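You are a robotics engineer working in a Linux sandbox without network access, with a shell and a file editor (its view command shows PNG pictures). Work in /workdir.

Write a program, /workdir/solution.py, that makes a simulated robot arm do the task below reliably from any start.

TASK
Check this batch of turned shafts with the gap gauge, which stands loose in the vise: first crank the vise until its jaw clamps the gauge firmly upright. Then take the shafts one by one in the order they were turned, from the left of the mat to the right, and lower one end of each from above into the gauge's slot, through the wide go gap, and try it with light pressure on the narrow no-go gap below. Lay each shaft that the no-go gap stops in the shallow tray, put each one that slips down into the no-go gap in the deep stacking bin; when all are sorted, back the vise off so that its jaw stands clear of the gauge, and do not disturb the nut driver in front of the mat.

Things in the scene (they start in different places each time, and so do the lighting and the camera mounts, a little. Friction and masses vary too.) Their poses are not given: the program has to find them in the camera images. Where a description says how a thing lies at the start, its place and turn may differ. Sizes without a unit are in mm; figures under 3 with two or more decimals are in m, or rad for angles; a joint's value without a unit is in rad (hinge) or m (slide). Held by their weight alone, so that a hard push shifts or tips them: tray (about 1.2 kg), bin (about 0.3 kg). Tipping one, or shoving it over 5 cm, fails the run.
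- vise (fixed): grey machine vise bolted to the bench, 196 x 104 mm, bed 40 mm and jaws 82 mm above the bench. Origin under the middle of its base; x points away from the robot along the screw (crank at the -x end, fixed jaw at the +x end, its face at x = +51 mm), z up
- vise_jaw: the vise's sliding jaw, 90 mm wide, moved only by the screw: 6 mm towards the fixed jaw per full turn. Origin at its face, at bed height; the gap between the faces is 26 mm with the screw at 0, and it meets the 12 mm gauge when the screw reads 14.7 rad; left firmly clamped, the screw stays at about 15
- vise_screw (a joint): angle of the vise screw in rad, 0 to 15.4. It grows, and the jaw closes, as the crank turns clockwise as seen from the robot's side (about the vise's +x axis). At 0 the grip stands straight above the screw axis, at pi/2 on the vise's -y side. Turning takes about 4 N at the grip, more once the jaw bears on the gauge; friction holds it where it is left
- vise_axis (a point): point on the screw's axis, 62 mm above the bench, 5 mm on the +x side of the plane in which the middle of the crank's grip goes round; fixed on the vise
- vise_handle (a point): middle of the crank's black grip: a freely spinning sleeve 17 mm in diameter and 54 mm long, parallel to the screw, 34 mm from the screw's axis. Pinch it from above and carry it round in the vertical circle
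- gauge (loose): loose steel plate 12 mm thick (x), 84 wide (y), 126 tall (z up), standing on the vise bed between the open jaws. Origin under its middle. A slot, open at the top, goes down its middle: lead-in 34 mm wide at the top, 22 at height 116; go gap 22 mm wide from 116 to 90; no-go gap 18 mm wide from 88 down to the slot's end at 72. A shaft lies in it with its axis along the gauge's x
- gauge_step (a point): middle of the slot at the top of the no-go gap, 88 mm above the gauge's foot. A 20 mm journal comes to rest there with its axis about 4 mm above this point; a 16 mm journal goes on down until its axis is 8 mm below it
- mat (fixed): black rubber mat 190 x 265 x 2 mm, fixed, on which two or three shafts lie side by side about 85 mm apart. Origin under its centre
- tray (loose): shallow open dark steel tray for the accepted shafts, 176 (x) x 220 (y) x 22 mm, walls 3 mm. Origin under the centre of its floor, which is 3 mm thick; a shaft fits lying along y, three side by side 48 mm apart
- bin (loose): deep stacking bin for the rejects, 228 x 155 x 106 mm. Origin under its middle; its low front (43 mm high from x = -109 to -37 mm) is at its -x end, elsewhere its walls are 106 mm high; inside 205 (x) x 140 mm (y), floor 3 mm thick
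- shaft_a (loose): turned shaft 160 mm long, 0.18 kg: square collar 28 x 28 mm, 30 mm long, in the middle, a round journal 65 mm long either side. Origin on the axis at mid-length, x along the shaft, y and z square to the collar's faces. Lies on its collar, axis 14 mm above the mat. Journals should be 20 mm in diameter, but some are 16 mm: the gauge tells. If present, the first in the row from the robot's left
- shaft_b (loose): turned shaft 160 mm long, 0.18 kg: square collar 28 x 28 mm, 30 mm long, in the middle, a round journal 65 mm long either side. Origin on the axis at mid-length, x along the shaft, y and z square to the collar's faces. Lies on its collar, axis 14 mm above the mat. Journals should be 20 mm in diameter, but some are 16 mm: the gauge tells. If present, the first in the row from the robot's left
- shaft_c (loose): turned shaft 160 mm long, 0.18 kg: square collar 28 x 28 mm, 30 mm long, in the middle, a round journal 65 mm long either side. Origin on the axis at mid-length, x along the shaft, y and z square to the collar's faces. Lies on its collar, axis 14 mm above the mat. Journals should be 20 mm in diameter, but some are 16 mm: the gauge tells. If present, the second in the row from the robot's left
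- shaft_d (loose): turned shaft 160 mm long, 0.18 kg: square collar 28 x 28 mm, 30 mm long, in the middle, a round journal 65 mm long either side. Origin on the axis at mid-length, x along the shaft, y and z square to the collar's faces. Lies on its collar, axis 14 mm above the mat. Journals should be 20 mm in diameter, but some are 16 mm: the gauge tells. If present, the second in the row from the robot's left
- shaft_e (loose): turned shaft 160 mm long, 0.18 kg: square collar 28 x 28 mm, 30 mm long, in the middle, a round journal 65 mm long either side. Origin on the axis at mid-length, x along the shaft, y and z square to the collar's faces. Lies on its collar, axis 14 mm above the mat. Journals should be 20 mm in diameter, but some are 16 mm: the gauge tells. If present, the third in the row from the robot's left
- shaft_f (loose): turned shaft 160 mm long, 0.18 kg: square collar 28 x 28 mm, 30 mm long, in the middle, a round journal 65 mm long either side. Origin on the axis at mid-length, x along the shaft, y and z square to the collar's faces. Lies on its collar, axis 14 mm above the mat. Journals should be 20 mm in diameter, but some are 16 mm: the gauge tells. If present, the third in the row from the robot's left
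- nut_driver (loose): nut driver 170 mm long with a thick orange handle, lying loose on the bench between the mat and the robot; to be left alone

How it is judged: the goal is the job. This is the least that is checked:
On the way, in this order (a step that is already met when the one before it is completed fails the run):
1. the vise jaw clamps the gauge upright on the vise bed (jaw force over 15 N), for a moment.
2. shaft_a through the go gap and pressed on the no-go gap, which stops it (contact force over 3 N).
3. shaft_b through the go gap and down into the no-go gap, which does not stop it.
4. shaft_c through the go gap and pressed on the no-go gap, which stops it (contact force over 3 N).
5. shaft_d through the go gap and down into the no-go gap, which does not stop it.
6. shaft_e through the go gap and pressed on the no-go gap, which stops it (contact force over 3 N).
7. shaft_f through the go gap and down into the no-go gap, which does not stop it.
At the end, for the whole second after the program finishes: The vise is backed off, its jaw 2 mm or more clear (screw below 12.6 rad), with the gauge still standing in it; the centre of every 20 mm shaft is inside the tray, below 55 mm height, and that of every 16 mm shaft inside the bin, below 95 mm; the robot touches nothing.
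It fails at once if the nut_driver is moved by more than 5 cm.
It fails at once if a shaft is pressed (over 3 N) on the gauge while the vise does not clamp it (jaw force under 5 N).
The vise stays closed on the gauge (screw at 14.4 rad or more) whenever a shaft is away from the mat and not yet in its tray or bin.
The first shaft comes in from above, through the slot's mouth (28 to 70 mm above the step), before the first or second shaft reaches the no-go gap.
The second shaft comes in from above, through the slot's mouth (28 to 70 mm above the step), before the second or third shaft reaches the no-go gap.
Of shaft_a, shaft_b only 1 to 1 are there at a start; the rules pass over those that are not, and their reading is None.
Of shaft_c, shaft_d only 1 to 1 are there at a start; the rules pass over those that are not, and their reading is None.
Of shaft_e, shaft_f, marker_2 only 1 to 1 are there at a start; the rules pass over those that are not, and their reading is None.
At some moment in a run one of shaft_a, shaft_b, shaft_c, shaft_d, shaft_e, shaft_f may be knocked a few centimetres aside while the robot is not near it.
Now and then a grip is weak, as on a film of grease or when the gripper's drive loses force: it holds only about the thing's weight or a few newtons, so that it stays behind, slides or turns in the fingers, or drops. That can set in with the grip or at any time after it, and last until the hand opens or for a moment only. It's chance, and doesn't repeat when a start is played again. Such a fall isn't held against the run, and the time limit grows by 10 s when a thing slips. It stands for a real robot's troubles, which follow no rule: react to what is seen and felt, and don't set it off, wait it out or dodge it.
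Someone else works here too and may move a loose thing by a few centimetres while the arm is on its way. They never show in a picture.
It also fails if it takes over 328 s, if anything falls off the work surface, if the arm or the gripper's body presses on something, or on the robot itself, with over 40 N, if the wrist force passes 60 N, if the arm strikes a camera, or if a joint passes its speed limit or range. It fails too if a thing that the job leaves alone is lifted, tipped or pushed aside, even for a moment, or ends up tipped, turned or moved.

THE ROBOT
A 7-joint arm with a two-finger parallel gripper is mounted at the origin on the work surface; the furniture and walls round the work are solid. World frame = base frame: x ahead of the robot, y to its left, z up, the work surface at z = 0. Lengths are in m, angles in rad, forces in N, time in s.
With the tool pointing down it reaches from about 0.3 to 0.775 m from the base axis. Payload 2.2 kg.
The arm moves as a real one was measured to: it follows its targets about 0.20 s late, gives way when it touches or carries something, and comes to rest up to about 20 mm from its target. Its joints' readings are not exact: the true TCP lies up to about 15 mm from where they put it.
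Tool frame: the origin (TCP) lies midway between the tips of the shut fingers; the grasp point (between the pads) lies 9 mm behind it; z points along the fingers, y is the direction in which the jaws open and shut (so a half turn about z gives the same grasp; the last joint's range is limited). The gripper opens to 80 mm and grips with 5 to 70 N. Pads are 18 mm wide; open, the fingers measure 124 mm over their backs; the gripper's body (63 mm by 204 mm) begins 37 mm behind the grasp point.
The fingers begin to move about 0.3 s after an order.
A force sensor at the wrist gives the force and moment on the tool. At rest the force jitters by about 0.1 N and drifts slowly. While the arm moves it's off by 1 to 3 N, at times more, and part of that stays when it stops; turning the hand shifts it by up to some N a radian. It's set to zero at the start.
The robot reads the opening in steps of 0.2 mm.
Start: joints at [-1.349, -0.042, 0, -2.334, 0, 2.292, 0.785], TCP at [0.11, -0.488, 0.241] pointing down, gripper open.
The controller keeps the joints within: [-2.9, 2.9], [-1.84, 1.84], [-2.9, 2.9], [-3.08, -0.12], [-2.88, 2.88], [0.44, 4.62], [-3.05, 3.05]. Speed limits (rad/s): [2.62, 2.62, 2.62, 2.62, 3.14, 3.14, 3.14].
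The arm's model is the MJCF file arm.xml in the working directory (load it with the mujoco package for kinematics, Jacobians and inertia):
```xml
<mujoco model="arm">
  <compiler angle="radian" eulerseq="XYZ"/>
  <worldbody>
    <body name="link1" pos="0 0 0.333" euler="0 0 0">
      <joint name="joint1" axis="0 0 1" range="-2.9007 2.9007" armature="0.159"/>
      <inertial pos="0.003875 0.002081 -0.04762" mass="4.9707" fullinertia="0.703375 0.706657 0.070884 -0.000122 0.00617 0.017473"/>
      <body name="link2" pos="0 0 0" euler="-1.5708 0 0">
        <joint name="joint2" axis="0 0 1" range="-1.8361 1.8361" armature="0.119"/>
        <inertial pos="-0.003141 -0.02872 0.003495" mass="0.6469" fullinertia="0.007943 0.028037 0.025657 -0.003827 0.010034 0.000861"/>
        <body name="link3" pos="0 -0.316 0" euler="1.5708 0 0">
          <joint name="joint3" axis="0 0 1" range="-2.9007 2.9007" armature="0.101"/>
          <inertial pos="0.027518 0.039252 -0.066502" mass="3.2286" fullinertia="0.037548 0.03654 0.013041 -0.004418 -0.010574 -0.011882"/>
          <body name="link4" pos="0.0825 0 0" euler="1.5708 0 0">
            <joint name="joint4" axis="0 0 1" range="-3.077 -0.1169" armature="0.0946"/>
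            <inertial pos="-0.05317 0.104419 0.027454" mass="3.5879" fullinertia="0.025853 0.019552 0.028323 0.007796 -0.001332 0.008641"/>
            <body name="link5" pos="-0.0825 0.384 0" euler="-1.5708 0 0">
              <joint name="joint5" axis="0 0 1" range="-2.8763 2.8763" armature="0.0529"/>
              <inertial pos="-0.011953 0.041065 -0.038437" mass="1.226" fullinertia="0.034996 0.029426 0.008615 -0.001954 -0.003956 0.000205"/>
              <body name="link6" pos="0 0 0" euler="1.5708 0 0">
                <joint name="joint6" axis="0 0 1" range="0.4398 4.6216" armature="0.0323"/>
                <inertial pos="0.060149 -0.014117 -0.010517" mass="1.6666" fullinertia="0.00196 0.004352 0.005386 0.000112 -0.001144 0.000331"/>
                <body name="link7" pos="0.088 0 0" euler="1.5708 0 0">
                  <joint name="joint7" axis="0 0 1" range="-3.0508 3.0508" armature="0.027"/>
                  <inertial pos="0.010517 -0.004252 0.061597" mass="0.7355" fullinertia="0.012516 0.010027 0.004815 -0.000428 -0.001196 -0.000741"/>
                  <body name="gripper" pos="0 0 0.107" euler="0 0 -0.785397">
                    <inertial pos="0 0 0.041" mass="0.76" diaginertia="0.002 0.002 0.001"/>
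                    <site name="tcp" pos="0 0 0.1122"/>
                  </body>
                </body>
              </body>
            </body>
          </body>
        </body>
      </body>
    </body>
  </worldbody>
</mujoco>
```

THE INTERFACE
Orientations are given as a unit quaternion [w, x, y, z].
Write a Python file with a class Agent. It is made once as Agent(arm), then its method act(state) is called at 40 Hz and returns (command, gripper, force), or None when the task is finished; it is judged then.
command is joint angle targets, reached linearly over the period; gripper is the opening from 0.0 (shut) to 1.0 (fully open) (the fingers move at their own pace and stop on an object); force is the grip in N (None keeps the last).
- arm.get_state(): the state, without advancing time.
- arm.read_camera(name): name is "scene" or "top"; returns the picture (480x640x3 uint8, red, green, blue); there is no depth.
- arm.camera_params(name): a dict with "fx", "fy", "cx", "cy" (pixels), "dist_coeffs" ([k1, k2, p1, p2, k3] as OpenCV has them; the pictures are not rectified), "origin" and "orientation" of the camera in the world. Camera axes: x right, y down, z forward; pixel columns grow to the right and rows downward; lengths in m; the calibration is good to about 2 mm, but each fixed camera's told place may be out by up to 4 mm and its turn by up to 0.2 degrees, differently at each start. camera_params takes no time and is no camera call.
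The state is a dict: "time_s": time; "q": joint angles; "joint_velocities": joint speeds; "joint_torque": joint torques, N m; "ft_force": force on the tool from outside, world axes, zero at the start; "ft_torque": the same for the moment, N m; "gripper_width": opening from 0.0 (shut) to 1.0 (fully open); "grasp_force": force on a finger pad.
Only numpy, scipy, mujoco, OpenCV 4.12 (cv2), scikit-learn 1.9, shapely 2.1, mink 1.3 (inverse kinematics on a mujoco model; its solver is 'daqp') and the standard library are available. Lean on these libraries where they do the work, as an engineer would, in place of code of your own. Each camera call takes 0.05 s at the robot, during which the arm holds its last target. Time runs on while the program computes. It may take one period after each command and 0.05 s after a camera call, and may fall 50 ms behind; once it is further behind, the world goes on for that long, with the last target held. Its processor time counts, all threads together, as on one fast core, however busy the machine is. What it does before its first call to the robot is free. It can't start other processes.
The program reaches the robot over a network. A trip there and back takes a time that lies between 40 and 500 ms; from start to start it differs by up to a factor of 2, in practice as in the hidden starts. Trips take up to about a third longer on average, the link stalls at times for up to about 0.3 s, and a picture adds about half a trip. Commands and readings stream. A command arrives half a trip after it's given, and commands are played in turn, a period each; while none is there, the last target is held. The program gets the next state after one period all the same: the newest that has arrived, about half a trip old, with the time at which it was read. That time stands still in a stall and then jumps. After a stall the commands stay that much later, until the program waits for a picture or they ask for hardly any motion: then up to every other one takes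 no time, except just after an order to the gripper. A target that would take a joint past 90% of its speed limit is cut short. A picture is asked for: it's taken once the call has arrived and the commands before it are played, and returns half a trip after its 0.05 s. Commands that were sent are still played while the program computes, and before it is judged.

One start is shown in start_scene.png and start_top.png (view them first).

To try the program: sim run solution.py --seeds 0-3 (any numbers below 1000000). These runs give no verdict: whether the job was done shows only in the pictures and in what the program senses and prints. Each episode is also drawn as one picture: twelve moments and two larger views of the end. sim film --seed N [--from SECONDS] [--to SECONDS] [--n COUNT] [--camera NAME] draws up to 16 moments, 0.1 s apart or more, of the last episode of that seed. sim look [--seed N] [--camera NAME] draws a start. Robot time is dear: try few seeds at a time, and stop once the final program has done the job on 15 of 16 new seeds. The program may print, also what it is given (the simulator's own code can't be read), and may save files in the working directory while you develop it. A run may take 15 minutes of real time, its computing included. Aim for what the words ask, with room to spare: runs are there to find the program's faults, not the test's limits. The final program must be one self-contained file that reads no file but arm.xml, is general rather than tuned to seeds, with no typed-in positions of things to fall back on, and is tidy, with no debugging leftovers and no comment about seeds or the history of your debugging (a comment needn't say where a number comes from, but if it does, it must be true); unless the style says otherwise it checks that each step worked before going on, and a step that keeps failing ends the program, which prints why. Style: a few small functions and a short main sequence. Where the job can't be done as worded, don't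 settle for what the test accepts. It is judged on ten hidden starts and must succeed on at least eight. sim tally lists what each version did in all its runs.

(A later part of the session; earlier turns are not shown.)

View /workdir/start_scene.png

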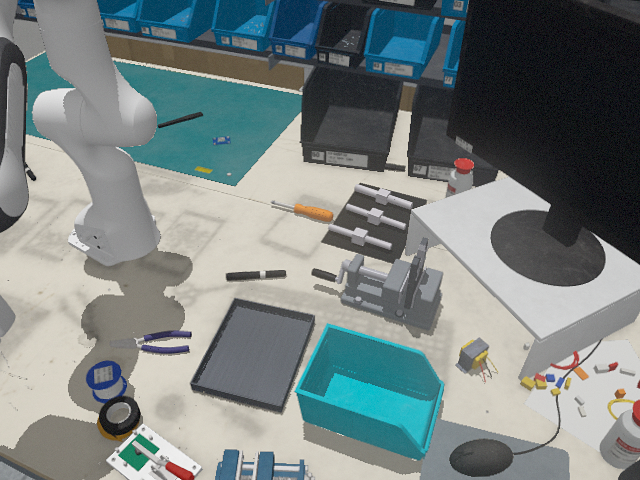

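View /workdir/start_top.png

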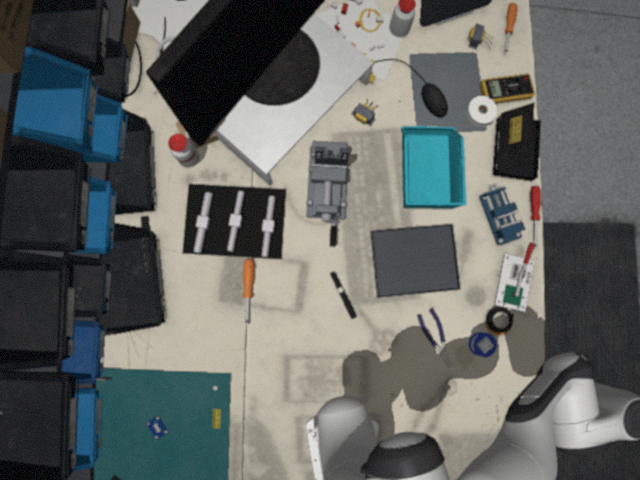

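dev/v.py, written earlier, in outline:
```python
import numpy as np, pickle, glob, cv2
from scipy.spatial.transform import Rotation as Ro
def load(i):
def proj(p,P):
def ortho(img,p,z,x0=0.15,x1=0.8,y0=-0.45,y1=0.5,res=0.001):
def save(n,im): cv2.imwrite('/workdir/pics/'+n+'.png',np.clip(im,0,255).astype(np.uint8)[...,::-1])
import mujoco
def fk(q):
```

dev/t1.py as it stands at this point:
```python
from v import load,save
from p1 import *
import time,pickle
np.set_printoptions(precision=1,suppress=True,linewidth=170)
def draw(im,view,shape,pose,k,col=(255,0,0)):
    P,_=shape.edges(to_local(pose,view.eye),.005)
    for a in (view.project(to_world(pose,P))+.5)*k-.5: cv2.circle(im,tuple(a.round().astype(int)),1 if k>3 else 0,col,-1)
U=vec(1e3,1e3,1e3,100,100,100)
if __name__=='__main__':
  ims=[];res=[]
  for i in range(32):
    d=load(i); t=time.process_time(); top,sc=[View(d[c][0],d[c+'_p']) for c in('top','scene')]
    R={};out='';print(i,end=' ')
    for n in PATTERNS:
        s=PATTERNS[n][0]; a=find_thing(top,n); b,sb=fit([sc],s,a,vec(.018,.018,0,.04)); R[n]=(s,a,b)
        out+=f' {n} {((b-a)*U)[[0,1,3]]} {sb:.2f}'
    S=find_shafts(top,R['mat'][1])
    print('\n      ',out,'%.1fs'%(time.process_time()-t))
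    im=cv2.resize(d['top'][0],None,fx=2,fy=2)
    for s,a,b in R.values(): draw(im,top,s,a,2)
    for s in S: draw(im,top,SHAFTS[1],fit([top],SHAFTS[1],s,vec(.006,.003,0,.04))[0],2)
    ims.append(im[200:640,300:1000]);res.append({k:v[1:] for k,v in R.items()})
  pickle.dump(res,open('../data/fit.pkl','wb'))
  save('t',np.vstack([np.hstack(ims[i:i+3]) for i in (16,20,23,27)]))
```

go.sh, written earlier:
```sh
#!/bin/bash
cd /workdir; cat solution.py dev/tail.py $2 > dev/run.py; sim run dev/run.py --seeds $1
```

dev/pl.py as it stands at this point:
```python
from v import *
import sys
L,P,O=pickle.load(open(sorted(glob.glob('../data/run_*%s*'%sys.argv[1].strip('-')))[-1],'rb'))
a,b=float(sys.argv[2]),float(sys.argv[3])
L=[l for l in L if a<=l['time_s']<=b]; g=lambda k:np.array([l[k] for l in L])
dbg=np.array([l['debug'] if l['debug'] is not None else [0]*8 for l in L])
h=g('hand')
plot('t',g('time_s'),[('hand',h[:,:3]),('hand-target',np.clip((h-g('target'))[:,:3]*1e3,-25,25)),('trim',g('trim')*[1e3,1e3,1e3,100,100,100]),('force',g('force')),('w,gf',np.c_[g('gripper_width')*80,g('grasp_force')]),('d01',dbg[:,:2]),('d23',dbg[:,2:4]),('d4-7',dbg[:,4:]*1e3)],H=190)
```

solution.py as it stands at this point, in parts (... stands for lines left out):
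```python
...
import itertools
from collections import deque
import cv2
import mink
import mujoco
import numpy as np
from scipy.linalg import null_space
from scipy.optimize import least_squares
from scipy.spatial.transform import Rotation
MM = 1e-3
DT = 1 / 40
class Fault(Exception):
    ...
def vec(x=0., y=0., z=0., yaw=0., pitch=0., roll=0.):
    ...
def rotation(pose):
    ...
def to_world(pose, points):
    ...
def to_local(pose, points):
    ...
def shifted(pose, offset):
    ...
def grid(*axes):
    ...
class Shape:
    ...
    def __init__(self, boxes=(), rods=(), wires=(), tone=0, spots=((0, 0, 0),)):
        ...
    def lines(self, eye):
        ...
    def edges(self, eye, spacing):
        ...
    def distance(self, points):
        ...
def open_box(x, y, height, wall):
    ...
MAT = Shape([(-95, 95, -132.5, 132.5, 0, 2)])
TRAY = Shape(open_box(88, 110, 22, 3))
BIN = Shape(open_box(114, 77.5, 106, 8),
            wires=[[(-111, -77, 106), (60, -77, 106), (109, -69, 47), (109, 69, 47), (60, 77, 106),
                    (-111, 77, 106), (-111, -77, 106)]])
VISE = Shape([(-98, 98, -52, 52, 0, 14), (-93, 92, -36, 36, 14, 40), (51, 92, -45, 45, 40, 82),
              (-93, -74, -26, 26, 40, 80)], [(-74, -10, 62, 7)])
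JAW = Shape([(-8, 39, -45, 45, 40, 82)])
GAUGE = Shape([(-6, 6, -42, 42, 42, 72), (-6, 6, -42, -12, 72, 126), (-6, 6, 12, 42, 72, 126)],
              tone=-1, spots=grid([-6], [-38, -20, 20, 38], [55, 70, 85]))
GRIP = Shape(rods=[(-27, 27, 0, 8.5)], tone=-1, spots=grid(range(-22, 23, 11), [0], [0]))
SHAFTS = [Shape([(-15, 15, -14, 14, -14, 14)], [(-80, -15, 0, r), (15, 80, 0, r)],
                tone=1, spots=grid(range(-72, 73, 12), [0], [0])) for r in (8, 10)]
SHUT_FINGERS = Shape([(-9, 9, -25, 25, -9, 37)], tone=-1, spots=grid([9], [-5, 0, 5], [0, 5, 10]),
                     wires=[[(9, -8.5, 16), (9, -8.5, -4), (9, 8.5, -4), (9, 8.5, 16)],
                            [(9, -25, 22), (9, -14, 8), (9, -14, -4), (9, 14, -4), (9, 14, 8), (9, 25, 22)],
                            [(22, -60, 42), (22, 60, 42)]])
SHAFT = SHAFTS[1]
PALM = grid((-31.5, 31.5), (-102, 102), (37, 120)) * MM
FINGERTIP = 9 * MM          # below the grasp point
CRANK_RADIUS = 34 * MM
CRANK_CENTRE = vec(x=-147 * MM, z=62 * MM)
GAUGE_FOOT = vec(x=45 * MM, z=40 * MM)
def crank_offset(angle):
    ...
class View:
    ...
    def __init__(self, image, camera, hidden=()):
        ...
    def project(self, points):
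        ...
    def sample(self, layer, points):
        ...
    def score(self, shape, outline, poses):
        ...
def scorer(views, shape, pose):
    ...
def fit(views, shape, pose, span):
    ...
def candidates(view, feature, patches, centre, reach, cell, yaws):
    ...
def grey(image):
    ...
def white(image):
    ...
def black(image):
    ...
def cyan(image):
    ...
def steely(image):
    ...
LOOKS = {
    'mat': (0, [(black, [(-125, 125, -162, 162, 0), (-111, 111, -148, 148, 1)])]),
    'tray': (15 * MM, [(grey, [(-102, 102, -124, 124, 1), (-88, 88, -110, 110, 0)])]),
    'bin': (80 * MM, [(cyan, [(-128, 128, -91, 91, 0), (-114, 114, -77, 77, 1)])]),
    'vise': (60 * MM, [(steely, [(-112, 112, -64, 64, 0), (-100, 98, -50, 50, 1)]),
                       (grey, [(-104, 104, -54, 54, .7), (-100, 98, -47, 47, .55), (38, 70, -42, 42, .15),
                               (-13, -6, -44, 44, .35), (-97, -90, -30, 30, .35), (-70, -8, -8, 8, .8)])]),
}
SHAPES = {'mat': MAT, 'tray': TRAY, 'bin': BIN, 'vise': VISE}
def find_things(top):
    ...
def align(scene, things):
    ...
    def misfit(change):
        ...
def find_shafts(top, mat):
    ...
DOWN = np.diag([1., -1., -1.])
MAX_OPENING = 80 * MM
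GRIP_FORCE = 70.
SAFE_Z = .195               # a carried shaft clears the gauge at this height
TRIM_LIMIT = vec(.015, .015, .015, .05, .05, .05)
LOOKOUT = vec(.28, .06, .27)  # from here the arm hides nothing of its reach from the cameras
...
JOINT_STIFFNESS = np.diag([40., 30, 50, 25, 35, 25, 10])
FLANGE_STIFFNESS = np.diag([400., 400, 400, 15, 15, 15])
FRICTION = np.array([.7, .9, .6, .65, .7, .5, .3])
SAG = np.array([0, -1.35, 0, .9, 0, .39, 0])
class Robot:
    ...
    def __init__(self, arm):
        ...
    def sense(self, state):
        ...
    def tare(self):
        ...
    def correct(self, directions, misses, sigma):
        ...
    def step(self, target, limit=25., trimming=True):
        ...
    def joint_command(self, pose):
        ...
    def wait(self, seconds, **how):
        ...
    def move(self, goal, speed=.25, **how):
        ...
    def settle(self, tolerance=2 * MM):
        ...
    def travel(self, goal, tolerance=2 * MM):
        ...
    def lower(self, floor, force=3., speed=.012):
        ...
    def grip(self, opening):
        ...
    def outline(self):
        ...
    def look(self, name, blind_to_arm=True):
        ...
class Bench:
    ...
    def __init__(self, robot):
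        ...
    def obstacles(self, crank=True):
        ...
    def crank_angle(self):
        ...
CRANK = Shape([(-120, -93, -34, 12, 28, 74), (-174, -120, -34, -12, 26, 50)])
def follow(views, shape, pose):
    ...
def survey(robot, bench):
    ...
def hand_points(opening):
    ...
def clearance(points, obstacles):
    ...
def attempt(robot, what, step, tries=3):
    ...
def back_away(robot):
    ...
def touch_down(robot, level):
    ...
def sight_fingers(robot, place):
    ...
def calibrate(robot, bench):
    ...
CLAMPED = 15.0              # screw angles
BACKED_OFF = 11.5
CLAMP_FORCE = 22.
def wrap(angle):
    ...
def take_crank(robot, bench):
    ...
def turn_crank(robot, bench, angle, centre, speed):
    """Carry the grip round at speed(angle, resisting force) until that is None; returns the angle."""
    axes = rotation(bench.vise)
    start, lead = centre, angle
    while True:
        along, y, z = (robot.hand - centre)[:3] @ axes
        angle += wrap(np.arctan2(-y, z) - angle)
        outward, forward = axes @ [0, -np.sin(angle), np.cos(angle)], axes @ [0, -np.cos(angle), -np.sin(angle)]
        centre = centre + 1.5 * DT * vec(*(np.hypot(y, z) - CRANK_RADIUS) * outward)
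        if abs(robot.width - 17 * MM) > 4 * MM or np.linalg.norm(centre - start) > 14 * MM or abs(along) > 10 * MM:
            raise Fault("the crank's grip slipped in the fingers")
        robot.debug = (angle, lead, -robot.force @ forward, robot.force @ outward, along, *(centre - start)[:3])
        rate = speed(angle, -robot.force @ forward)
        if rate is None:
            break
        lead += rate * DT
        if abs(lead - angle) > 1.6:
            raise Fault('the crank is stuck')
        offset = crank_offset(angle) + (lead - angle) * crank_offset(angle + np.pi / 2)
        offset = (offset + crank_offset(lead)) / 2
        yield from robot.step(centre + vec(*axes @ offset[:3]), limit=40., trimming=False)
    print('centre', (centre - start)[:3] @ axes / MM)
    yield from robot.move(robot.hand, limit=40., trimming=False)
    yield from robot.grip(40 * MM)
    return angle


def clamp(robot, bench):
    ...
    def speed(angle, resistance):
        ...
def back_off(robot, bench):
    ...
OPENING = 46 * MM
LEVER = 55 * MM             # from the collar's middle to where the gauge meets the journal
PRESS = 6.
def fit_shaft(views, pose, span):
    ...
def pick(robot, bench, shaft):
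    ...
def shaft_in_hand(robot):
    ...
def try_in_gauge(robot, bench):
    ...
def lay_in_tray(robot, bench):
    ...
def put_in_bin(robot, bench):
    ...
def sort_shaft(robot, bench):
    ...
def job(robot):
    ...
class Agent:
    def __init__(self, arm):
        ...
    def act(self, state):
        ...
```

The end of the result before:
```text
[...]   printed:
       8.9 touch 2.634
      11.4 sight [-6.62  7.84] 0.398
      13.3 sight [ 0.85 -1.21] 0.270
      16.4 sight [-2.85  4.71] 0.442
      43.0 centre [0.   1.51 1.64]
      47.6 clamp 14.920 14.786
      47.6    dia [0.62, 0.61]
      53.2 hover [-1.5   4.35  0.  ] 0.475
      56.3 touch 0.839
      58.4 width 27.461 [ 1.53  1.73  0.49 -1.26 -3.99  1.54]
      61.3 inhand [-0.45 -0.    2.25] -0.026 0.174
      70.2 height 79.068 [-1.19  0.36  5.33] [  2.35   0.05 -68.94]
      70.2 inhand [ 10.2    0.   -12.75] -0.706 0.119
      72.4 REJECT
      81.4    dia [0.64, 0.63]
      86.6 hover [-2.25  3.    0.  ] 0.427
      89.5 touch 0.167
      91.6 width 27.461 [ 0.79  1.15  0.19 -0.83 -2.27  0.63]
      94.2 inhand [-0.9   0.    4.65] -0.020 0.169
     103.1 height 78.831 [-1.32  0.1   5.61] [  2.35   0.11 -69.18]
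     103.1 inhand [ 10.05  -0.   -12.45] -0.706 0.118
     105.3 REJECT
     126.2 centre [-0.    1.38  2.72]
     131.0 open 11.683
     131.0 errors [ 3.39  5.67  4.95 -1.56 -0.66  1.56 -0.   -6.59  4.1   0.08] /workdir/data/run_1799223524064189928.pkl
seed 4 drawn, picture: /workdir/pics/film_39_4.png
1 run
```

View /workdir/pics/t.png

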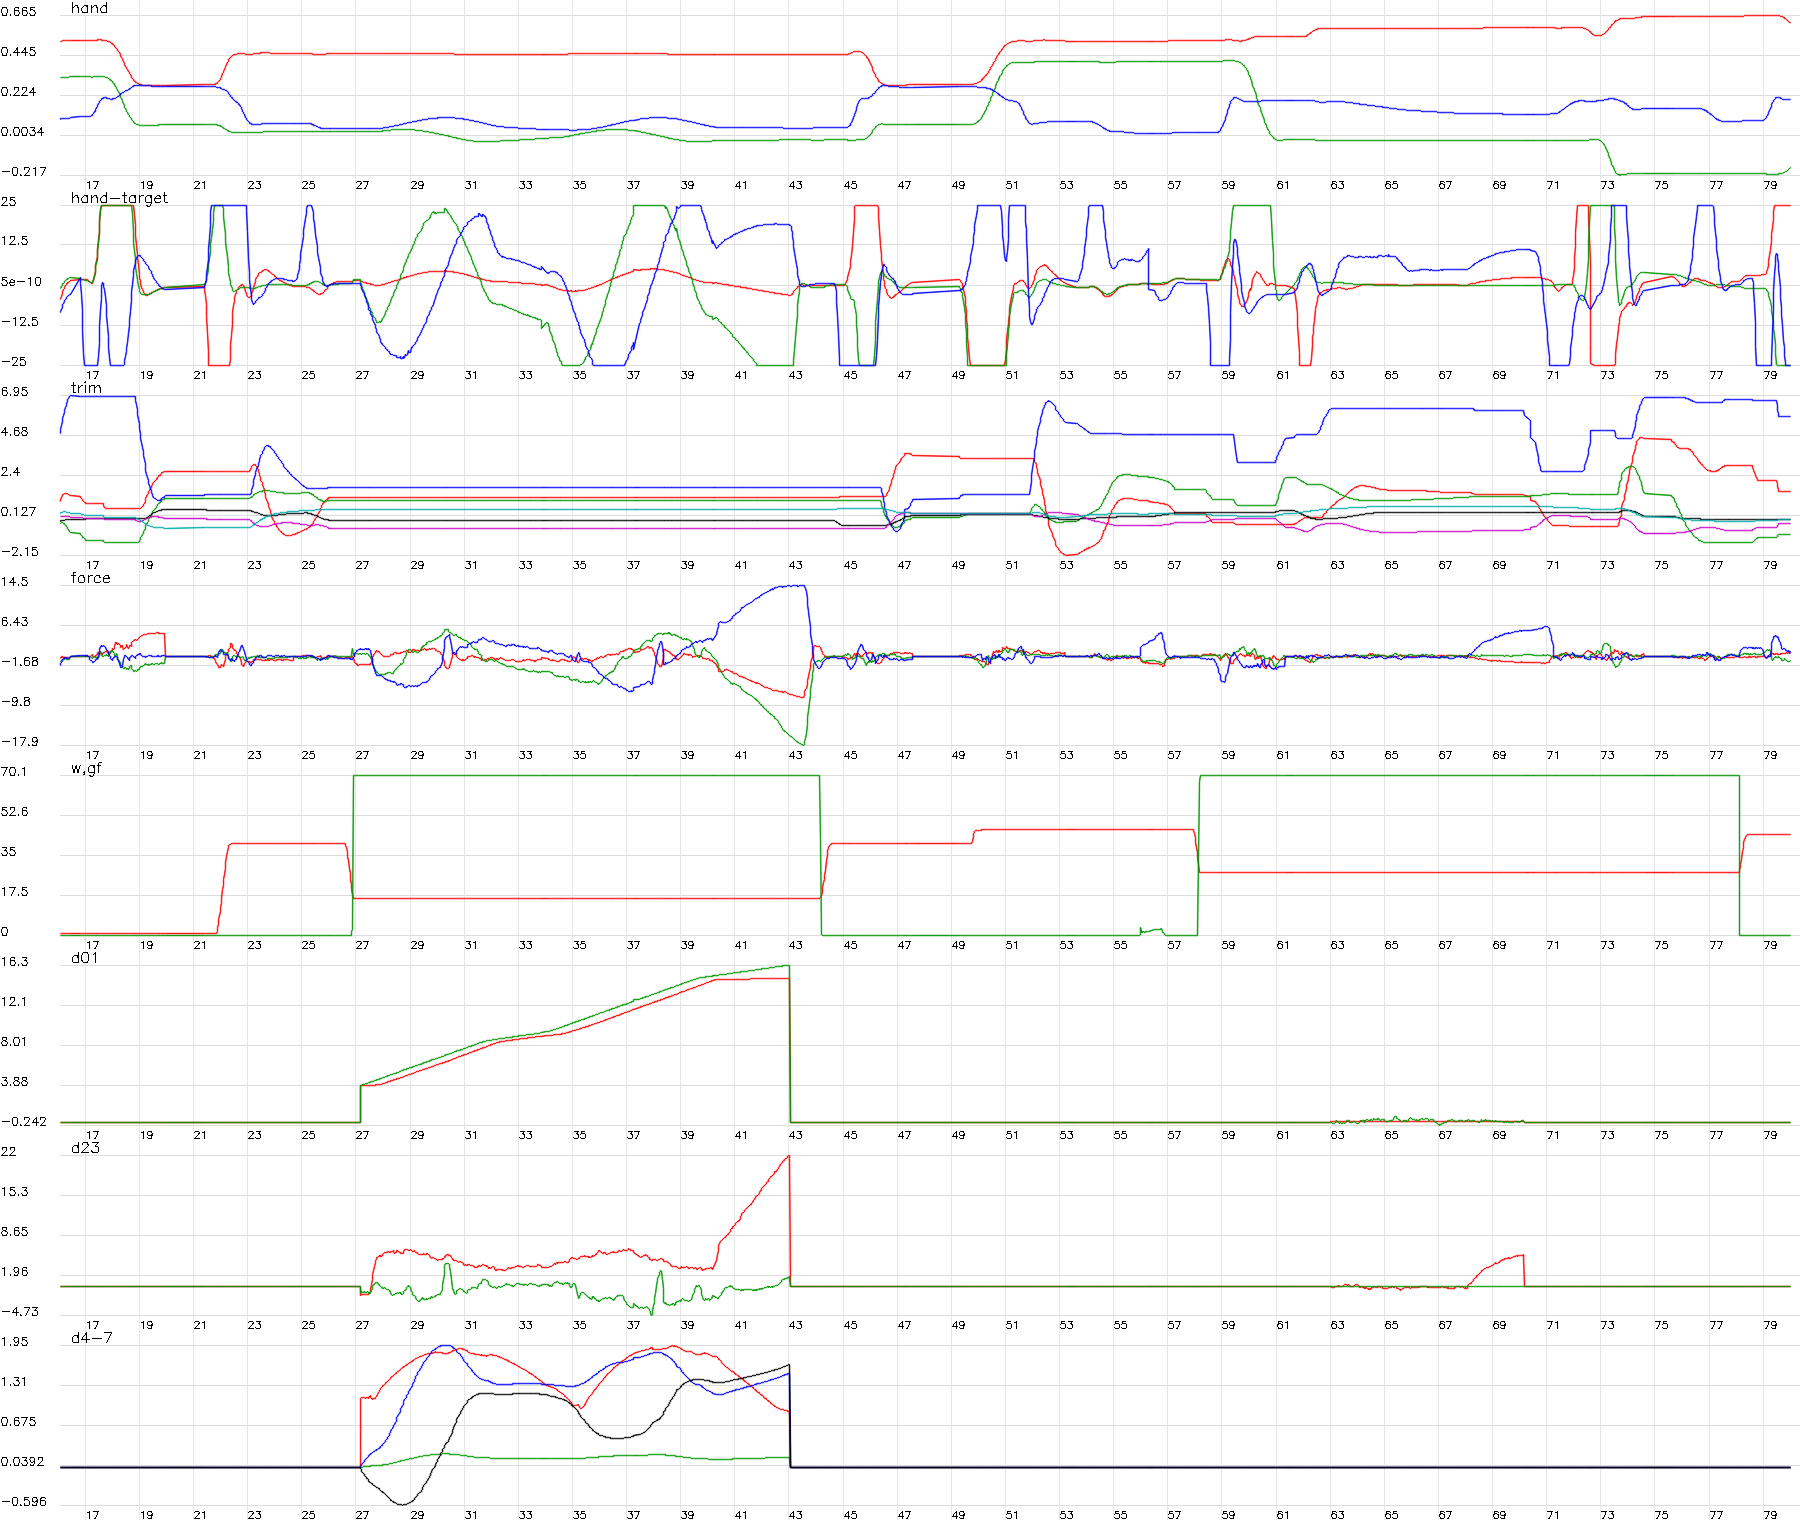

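```bash
cd /workdir/dev; cat > a4.py <<'E'
import sys; sys.path.insert(0,'..')
from solution import *
from v import fk,save,glob,pickle
from t1 import draw,U
L,P,O=pickle.load(open(sorted(glob.glob('../data/run_*%s*'%sys.argv[1].strip('-')))[-1],'rb'))
ims=[]
for p in P:
    if p['name']=='scene' and 20<p['width']*1e3<30 or (p['name']=='scene' and p['hand'][2]<.09):
        v=View(p['im'],p['cam'],p['outline']); k=5
        im=cv2.resize((p['im']*(.75+.25*v.cues[...,3:])).astype(np.uint8),None,fx=k,fy=k,interpolation=cv2.INTER_CUBIC); draw(im,v,SHAFT,p['hand'],k); u,w=(v.project(p['hand'][:3])*k).astype(int); im=np.pad(im,((300,300),(300,300),(0,0)));ims.append(im[w+100:w+550,u:u+600].copy()); cv2.putText(ims[-1],'%.1f'%p['t'],(5,20),0,.7,(255,255,0),2)
ims+=[ims[0]*0]*2
save('s',np.vstack([np.hstack(ims[i:i+3]) for i in range(0,len(ims)-2,3)]))
E
python a4.py -; python - <<'E'
import sys; sys.path.insert(0,'..')
from solution import *
from v import glob,pickle
L,P,O=pickle.load(open(sorted(glob.glob('../data/run_*'))[-1],'rb'))
h0=None
for l in L:
    if 39.5<l['time_s']<44.5 and round(l['time_s']*40)%6==0: print(round(l['time_s'],2),(l['hand'][:3]*1e3).round(1),l['force'].round(1),l['debug'] and round(l['debug'][0],3))
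E
```

View /workdir/pics/s.png

```text
39.6 [447.7 -33.7  68.7] [0.2 0.1 2.9] 14.04
39.76 [447.6 -33.9  63. ] [0.1 0.4 3.1] 14.209
39.9 [447.7 -33.2  57.8] [-0.3  1.7  3.3] 14.361
39.91 [447.7 -33.1  57.5] [-0.4  1.5  3.4] 14.37
40.05 [447.9 -31.6  52.6] [-0.5  0.9  3.6] 14.519
40.19 [448.1 -29.4  48.2] [-0.8  0.1  3.4] 14.663
40.19 [448.1 -29.4  48.2] [-0.8  0.   3.3] 14.663
40.19 [448.1 -29.4  48.2] [-0.9  0.   3.3] 14.663
40.19 [448.1 -29.4  48.2] [-0.9 -0.   3.3] 14.663
40.19 [448.1 -29.4  48.2] [-0.9 -0.   3.3] 14.663
40.36 [448.2 -28.   46. ] [-2.2 -1.2  5.5] 14.741
40.49 [448.2 -27.9  46. ] [-3.  -3.1  7. ] 14.743
40.66 [448.1 -27.6  45.9] [-2.6 -4.4  6.9] 14.75
40.8 [448.1 -27.3  45.5] [-2.8 -5.1  7.3] 14.764
40.95 [448.1 -27.2  45.2] [-3.3 -5.4  8.3] 14.773
41.11 [448.1 -26.9  44.9] [-3.6 -5.8  9. ] 14.786
41.24 [448.1 -26.6  44.6] [-4.  -6.5  9.8] 14.797
41.4 [448.  -26.4  44.3] [-4.4 -7.2 10.4] 14.808
41.55 [448.  -26.1  44.1] [-4.7 -7.7 10.9] 14.82
41.7 [448.  -25.8  43.8] [-5.1 -8.3 11.4] 14.83
42.0 [447.9 -25.3  43.3] [-5.8 -9.9 12.6] 14.853
42.16 [447.9 -25.   43. ] [ -6.2 -10.8  13. ] 14.864
42.31 [447.9 -24.7  42.7] [ -6.5 -11.6  13.5] 14.875
42.45 [447.9 -24.5  42.5] [ -6.9 -12.2  13.8] 14.885
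42.6 [447.8 -24.3  42.3] [ -7.  -13.1  14.2] 14.894
42.75 [447.9 -23.9  42.1] [ -7.1 -14.6  14.2] 14.905
42.91 [447.9 -23.7  41.9] [ -7.2 -15.4  14.3] 14.915
43.06 [447.9 -23.5  41.7] [ -7.6 -16.1  14.3] None
43.36 [447.9 -23.2  41.5] [ -8.1 -17.4  14.3] None
43.5 [447.9 -23.   41.4] [ -8.3 -17.9  14.5] None
43.8 [447.6 -24.2  41.9] [-1.3 -6.6  4.8] None
43.95 [447.6 -24.4  42.1] [ 2.2 -1.3 -1. ] None
44.09 [447.6 -24.4  42.1] [ 2.  -0.8 -2.4] None
44.26 [447.6 -24.3  42.1] [ 0.6 -0.5 -1.2] None
44.41 [447.7 -23.7  42.1] [-0.2  0.1 -0.4] None
```

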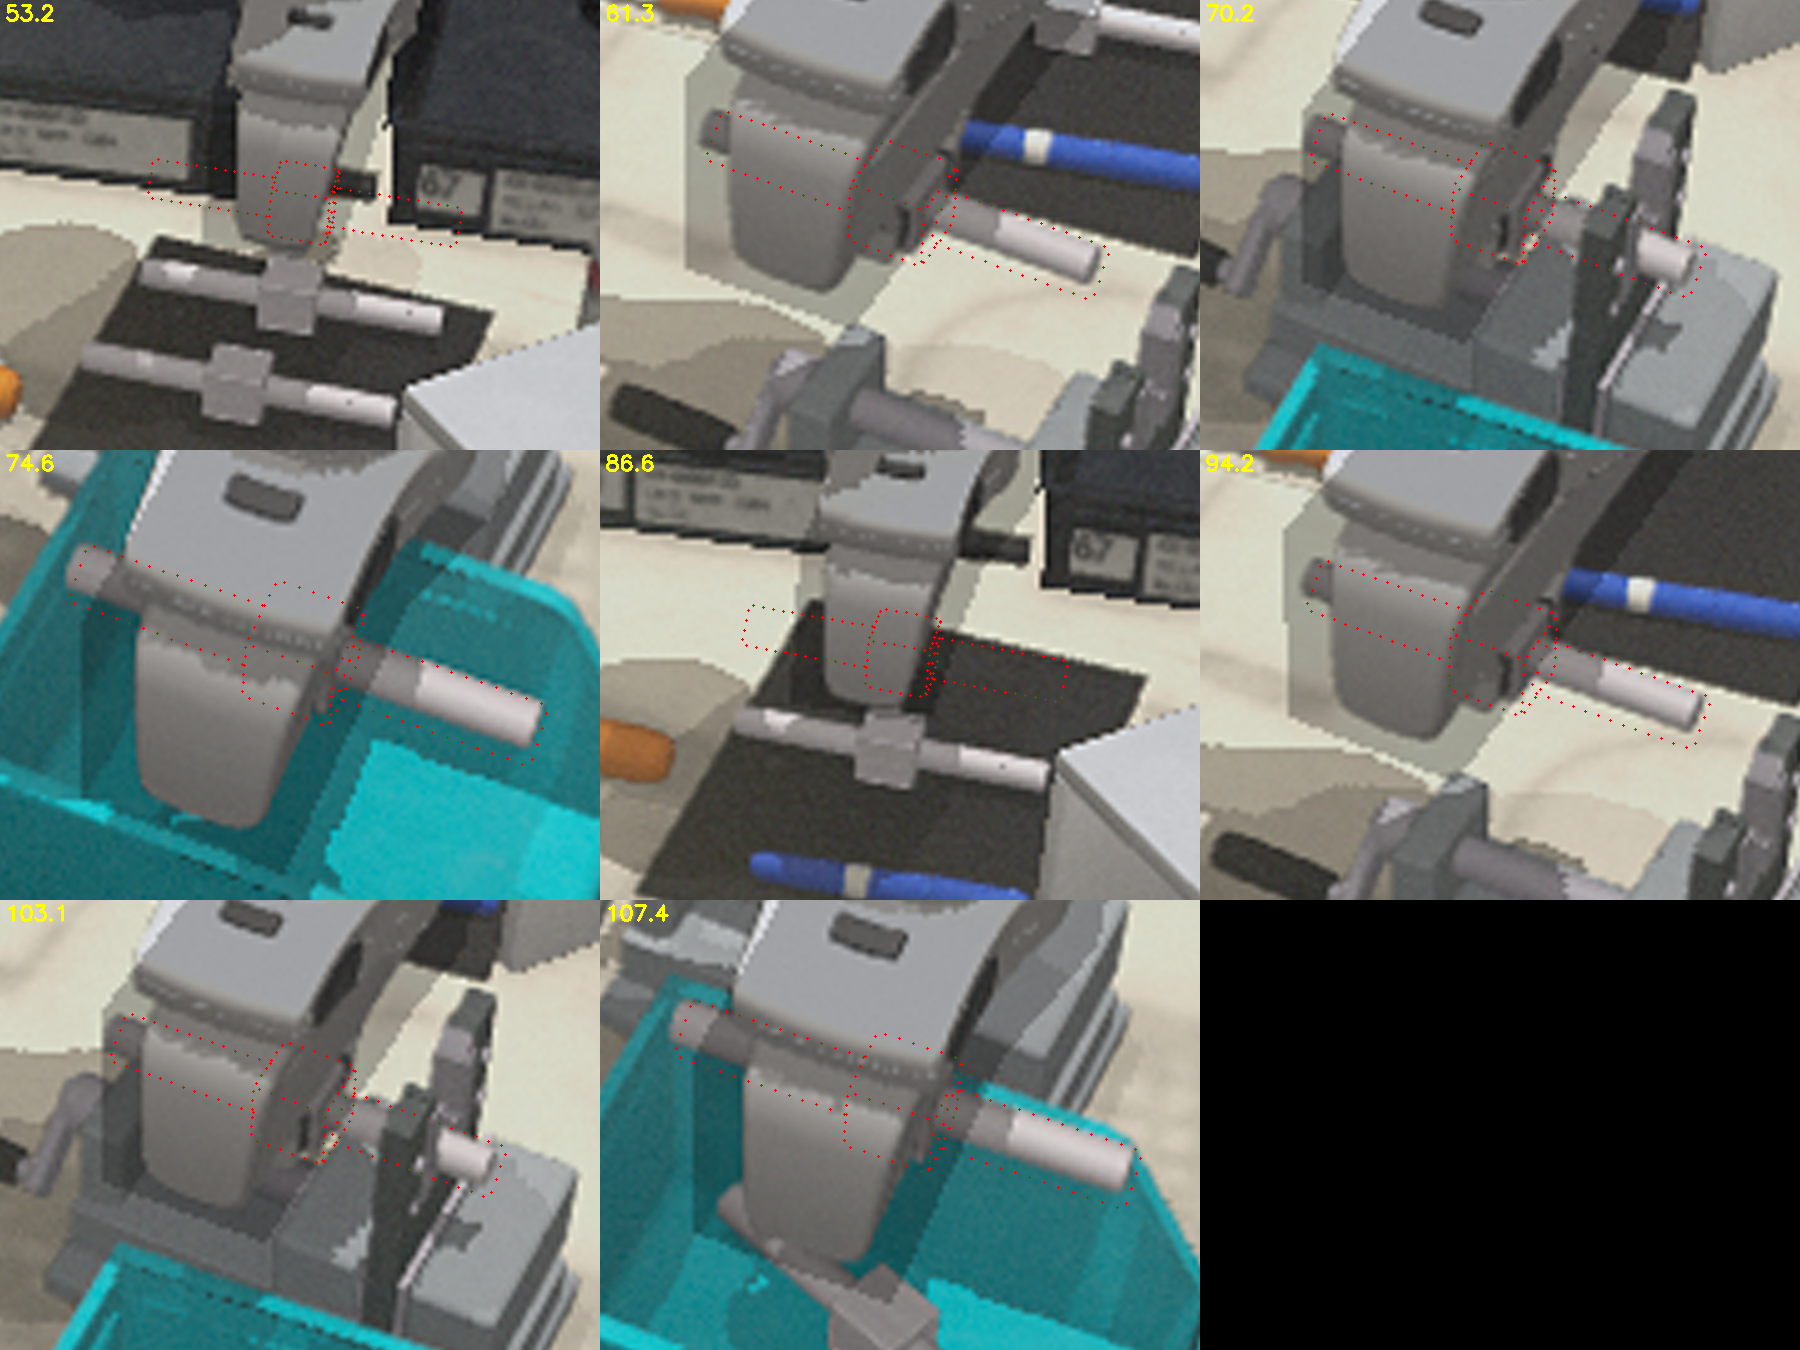

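```bash
cd /workdir/dev; python - <<'E'
import sys; sys.path.insert(0,'..')
from solution import *
from v import glob,pickle
L,P,O=pickle.load(open(sorted(glob.glob('../data/run_*'))[-1],'rb'))
n=0
for k,l in enumerate(L):
    if l['time_s']>115 and k%5==0 and l['debug'] and n<22: n+=1;print(round(l['time_s'],2),(l['hand'][:3]*1e3).round(1),l['force'].round(1),np.round(l['debug'][:4],3))
top,sc=[View(p['im'],p['cam']) for p in P[:2]]; th=find_things(top); align(sc,th); vise=fit([top,sc],VISE,th['vise'],vec(.006,.006,0,.04))[0]
for a,b in zip(P,P[1:]):
    if a['name']=='top' and b['name']=='scene' and a['hand'][2]>.23 and a['t']>1:
        V=[View(p['im'],p['cam']) for p in (a,b)]
        c=shifted(vise,CRANK_CENTRE);A=np.arange(0,6.283,.01); an=A[scorer(V,GRIP,c)(shifted(c,crank_offset(A))).argmax()]
        g=fit(V,GRIP,shifted(c,crank_offset(an)),vec(.004,.004,.004))[0]; print(a['t'],an+4*np.pi,to_local(c,g[:3])*1e3)
E
```

```text
121.86 [447.5 -26.8  46.9] [-0.5  2.   0.8] [14.724 14.686 -0.463 -2.075]
121.97 [447.5 -26.8  46.9] [-0.5  2.   0.8] [14.724 14.586 -0.418 -2.024]
122.11 [447.5 -26.8  46.9] [-0.5  2.1  0.8] [14.724 14.486 -0.413 -2.144]
122.22 [447.5 -26.8  46.9] [-0.3  2.1  0.3] [14.722 14.386 -0.86  -1.922]
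122.35 [447.5 -26.9  47.1] [ 1.6  2.6 -2.7] [14.716 14.286 -3.792 -0.83 ]
122.48 [447.5 -27.5  47.9] [ 1.8  2.8 -3.7] [14.688 14.186 -4.724 -0.631]
122.61 [447.4 -28.5  49.6] [ 1.3  2.5 -4.2] [14.627 14.086 -4.934 -0.295]
122.72 [447.3 -29.6  51.7] [ 1.1  1.7 -4.9] [14.554 13.986 -5.187  0.32 ]
122.86 [447.2 -31.   54.8] [ 0.8  1.1 -5.1] [14.455 13.886 -5.203  0.462]
122.97 [447.1 -31.9  57.7] [ 0.8  0.3 -5.1] [14.363 13.786 -5.075  0.809]
123.1 [447.1 -32.6  61.1] [ 1.  -0.5 -5.6] [14.262 13.686 -5.499  1.055]
123.22 [447.  -33.1  64.6] [ 0.9 -0.7 -5.5] [14.156 13.586 -5.524  0.694]
123.36 [447.1 -33.2  68.5] [ 1.1 -0.8 -5.1] [14.043 13.486 -5.185  0.19 ]
123.48 [447.1 -32.8  72.1] [ 1.2 -1.2 -5.4] [ 1.3938e+01  1.3386e+01 -5.5060e+00  3.0000e-03]
123.61 [447.2 -32.1  75.6] [ 1.2 -1.2 -5.3] [13.834 13.286 -5.42  -0.542]
123.73 [447.3 -31.   79. ] [ 0.9 -2.3 -5.1] [13.732 13.186 -5.562 -0.037]
123.86 [447.5 -29.6  82.2] [ 1.1 -2.4 -4.6] [13.63  13.086 -5.172 -0.225]
123.98 [447.7 -27.8  85.2] [ 0.9 -2.9 -4.5] [13.529 12.986 -5.259 -0.264]
124.08 [447.8 -26.2  87.5] [ 0.7 -3.2 -4.4] [13.448 12.886 -5.327 -0.381]
124.22 [448.1 -23.8  90.3] [ 0.5 -3.4 -3.9] [13.342 12.786 -5.103 -0.449]
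124.33 [448.3 -21.8  92.2] [ 0.3 -3.6 -3.7] [13.26  12.686 -5.069 -0.553]
124.47 [448.6 -19.4  94.2] [ 0.4 -3.8 -2.9] [13.169 12.586 -4.78  -0.284]
19.9667 16.386370614359173 [ -2.7         19.98682998 -23.02148818]
47.5833 14.786370614359173 [  0.15       -27.08322606 -19.95477722]
81.4417 14.706370614359173 [ -0.15       -28.63923468 -18.17468928]
115.2417 14.706370614359173 [ -0.6        -28.63923468 -18.02468928]
131.025 17.956370614359173 [4.03414693e-15 2.63384709e+01 2.14657433e+01]
```

```bash
cd /workdir/dev; cat > x2.py <<'E'

def job(robot):
    global CLAMP_FORCE
    bench = Bench(robot)
    yield from calibrate(robot, bench)
    def watch(n):
        for k in range(n):
            V=[robot.look('top'),robot.look('scene')]
            c=shifted(bench.vise,CRANK_CENTRE);A=np.arange(1.8,3.2,.003); print('angle',A[scorer(V,GRIP,c)(shifted(c,crank_offset(A))).argmax()]+4*np.pi)
            yield from robot.wait(1+k)
    for CLAMP_FORCE in (22.,34.):
        angle, centre = yield from take_crank(robot, bench)
        yield from turn_crank(robot, bench, angle, centre, lambda a,f: None if f>CLAMP_FORCE else (.4 if -.6<wrap(15-a)<.9 else 1.))
        yield from robot.travel(LOOKOUT,.02)
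        yield from watch(7)
        yield from survey(robot,bench)
E
sed -i 's/abs(lead - angle) > 1.6/abs(lead - angle) > 2.6/; s/limit=40., trimming=False/limit=48., trimming=False/' ../solution.py
python - <<'E'
s=open('../solution.py').read()
s=s.replace('''        offset = crank_offset(angle) + (lead - angle) * crank_offset(angle + np.pi / 2)
        offset = (offset + crank_offset(lead)) / 2
''','''        on_circle = angle + np.clip(lead - angle, -.45, .45)       # any further lead pulls along the tangent
        offset = crank_offset(on_circle) + (lead - on_circle) * crank_offset(angle + np.pi / 2)
''')
open('../solution.py','w').write(s)
E
./go.sh 6 dev/x2.py;  python - <<'E'
import sys; sys.path.insert(0,'..')
from solution import *
from v import glob,pickle
L,P,O=pickle.load(open(sorted(glob.glob('../data/run_*'))[-1],'rb'))
last=0
for k,l in enumerate(L):
    if l['debug'] and (l['debug'][2]>6 or l['time_s']>70): last=l['time_s']
    if l['time_s']-last<2 and k%8==0 and last: print(round(l['time_s'],2),(l['hand'][:3]*1e3).round(1),l['force'].round(1),l['debug'] and np.round(l['debug'][:4],2).tolist())
E
```

```text
seed 6: ran (42.62 s, 2.23 s of it while the program computed)
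  peaks (forces smoothed over 0.04 s; joint_speed as a share of its limit): {'wrist_N': 26.64, 'joint_speed': 0.72}; upsets: ['shaft_a knocked at 19.1 s']
  printed:
       8.7 touch 2.852
      11.3 sight [-1.49  2.62] 0.386
      13.0 sight [-0.69  3.53] 0.403
      15.9 sight [ 0.27 -4.88] 0.392
      40.5 centre [0.   2.02 0.74]
      41.0 Stopped: the hand bumped into something
      41.0 errors [ 4.13  3.42  3.29 -3.88  1.67 -2.    0.   -0.15 -0.24  0.03] /workdir/data/run_1799223658022177852.pkl
seed 6 drawn, picture: /workdir/pics/film_40_6.png
1 run
25.69 [433.6 123.1  53.4] [ 1.5 -2.1 -5.7] [4.41, 4.99, 6.09, -0.37]
25.89 [433.7 124.5  60.2] [ 1.7 -0.8 -5.7] [4.61, 5.19, 5.75, -0.31]
26.01 [433.7 124.7  64.3] [ 1.4 -0.1 -5.8] [4.73, 5.39, 5.81, -0.3]
26.29 [433.9 123.3  73.7] [ 1.7  1.7 -5.5] [5.01, 5.59, 5.73, -0.1]
26.49 [434.  121.4  78.8] [ 1.5  1.9 -5.9] [5.17, 5.79, 6.06, -0.94]
26.69 [434.3 118.3  84.2] [ 1.7  2.4 -5.5] [5.35, 5.99, 5.78, -1.36]
26.89 [434.5 113.8  89.3] [ 1.7  2.7 -5. ] [5.55, 6.19, 5.28, -1.9]
27.09 [434.9 108.3  93.5] [ 1.6  3.4 -4.9] [5.75, 6.39, 5.32, -2.5]
27.28 [435.2 102.3  96.3] [ 1.1  3.9 -3.6] [5.94, 6.59, 4.78, -2.1]
27.48 [435.5  96.   98. ] [ 0.1  4.5 -1.9] [6.13, 6.79, 4.75, -1.16]
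27.68 [435.8  90.   98.3] [-1.8  4.6  3. ] [6.31, 6.99, 4.8, 2.9]
27.89 [436.2  82.1  97.5] [ 0.2  4.6 -0.5] [6.54, 7.19, 4.26, -1.67]
28.09 [436.6  75.3  95. ] [ 0.6  4.7 -0.3] [6.75, 7.39, 3.99, -2.4]
28.28 [436.9  69.6  91.4] [-0.7  3.9  1.1] [6.95, 7.59, 3.77, -1.55]
28.48 [437.2  64.4  86.3] [-0.4  3.6  2. ] [7.16, 7.79, 3.86, -1.47]
34.29 [433.7 124.9  63.9] [ 1.7 -1.7 -6.2] [10.99, 11.66, 6.22, -1.73]
34.49 [433.9 124.1  71.1] [ 1.7  0.1 -6.3] [11.2, 11.86, 6.18, -1.25]
34.69 [434.  121.8  78.1] [ 1.8  1.5 -6.1] [11.42, 12.06, 6.13, -1.22]
34.89 [434.3 118.3  84.2] [ 1.7  1.9 -6. ] [11.62, 12.26, 5.94, -2.09]
35.09 [434.5 113.7  89.4] [ 1.6  2.8 -5. ] [11.83, 12.46, 5.35, -1.89]
35.28 [434.9 108.3  93.5] [ 1.5  3.6 -4.6] [12.03, 12.66, 5.41, -2.16]
35.48 [435.2 102.2  96.4] [ 1.4  4.2 -3.7] [12.23, 12.86, 5.1, -2.16]
35.69 [435.5  95.2  98.1] [ 0.6  4.5 -2.5] [12.44, 13.06, 4.7, -1.93]
35.89 [435.9  88.7  98.2] [-2.   4.6  2.6] [12.63, 13.26, 4.84, 2.28]
36.09 [436.3  81.5  97.3] [-0.1  4.8 -0.5] [12.84, 13.46, 4.49, -1.85]
36.29 [436.6  75.   94.8] [ 0.6  4.4 -0.2] [13.05, 13.66, 3.77, -2.15]
36.4 [436.8  71.7  92.9] [-0.4  4.   0.2] [13.16, 13.86, 3.43, -2.02]
36.69 [437.1  64.2  86. ] [-0.3  3.3  1.4] [13.46, 14.06, 3.21, -1.69]
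38.49 [436.5  62.8  45.8] [-1.4 -4.1  5.8] [14.73, 15.24, 7.04, 0.06]
38.69 [436.4  63.1  45.2] [-1.8 -5.1  6.9] [14.75, 15.32, 8.52, 0.16]
38.89 [436.3  63.5  44.8] [-2.1 -6.1  8. ] [14.77, 15.4, 9.97, 0.08]
39.09 [436.2  63.8  44.3] [-2.8 -6.7  9.2] [14.79, 15.48, 11.28, -0.39]
39.3 [436.   64.2  43.7] [-3.4 -7.5 10.7] [14.8, 15.56, 12.96, -0.89]
39.49 [435.9  64.6  43.3] [-4.  -8.5 12.1] [14.82, 15.64, 14.61, -1.29]
39.68 [435.8  64.9  42.8] [-4.6 -9.5 13.1] [14.84, 15.72, 15.97, -1.45]
39.89 [435.7  65.3  42.3] [ -5.1 -10.6  14.3] [14.86, 15.8, 17.57, -1.7]
40.09 [435.6  65.7  41.9] [ -5.3 -11.6  15.5] [14.88, 15.88, 19.07, -2.08]
40.29 [435.6  66.   41.5] [ -5.8 -12.4  17. ] [14.89, 15.96, 20.69, -2.84]
40.49 [435.5  66.3  41.1] [ -6.3 -13.4  17.9] [14.91, 16.04, 21.92, -3.02]
40.69 [435.5  66.6  40.7] [ -6.6 -14.2  18.7] None
40.89 [435.4  67.   40.3] [ -7.  -14.7  19.4] None
```

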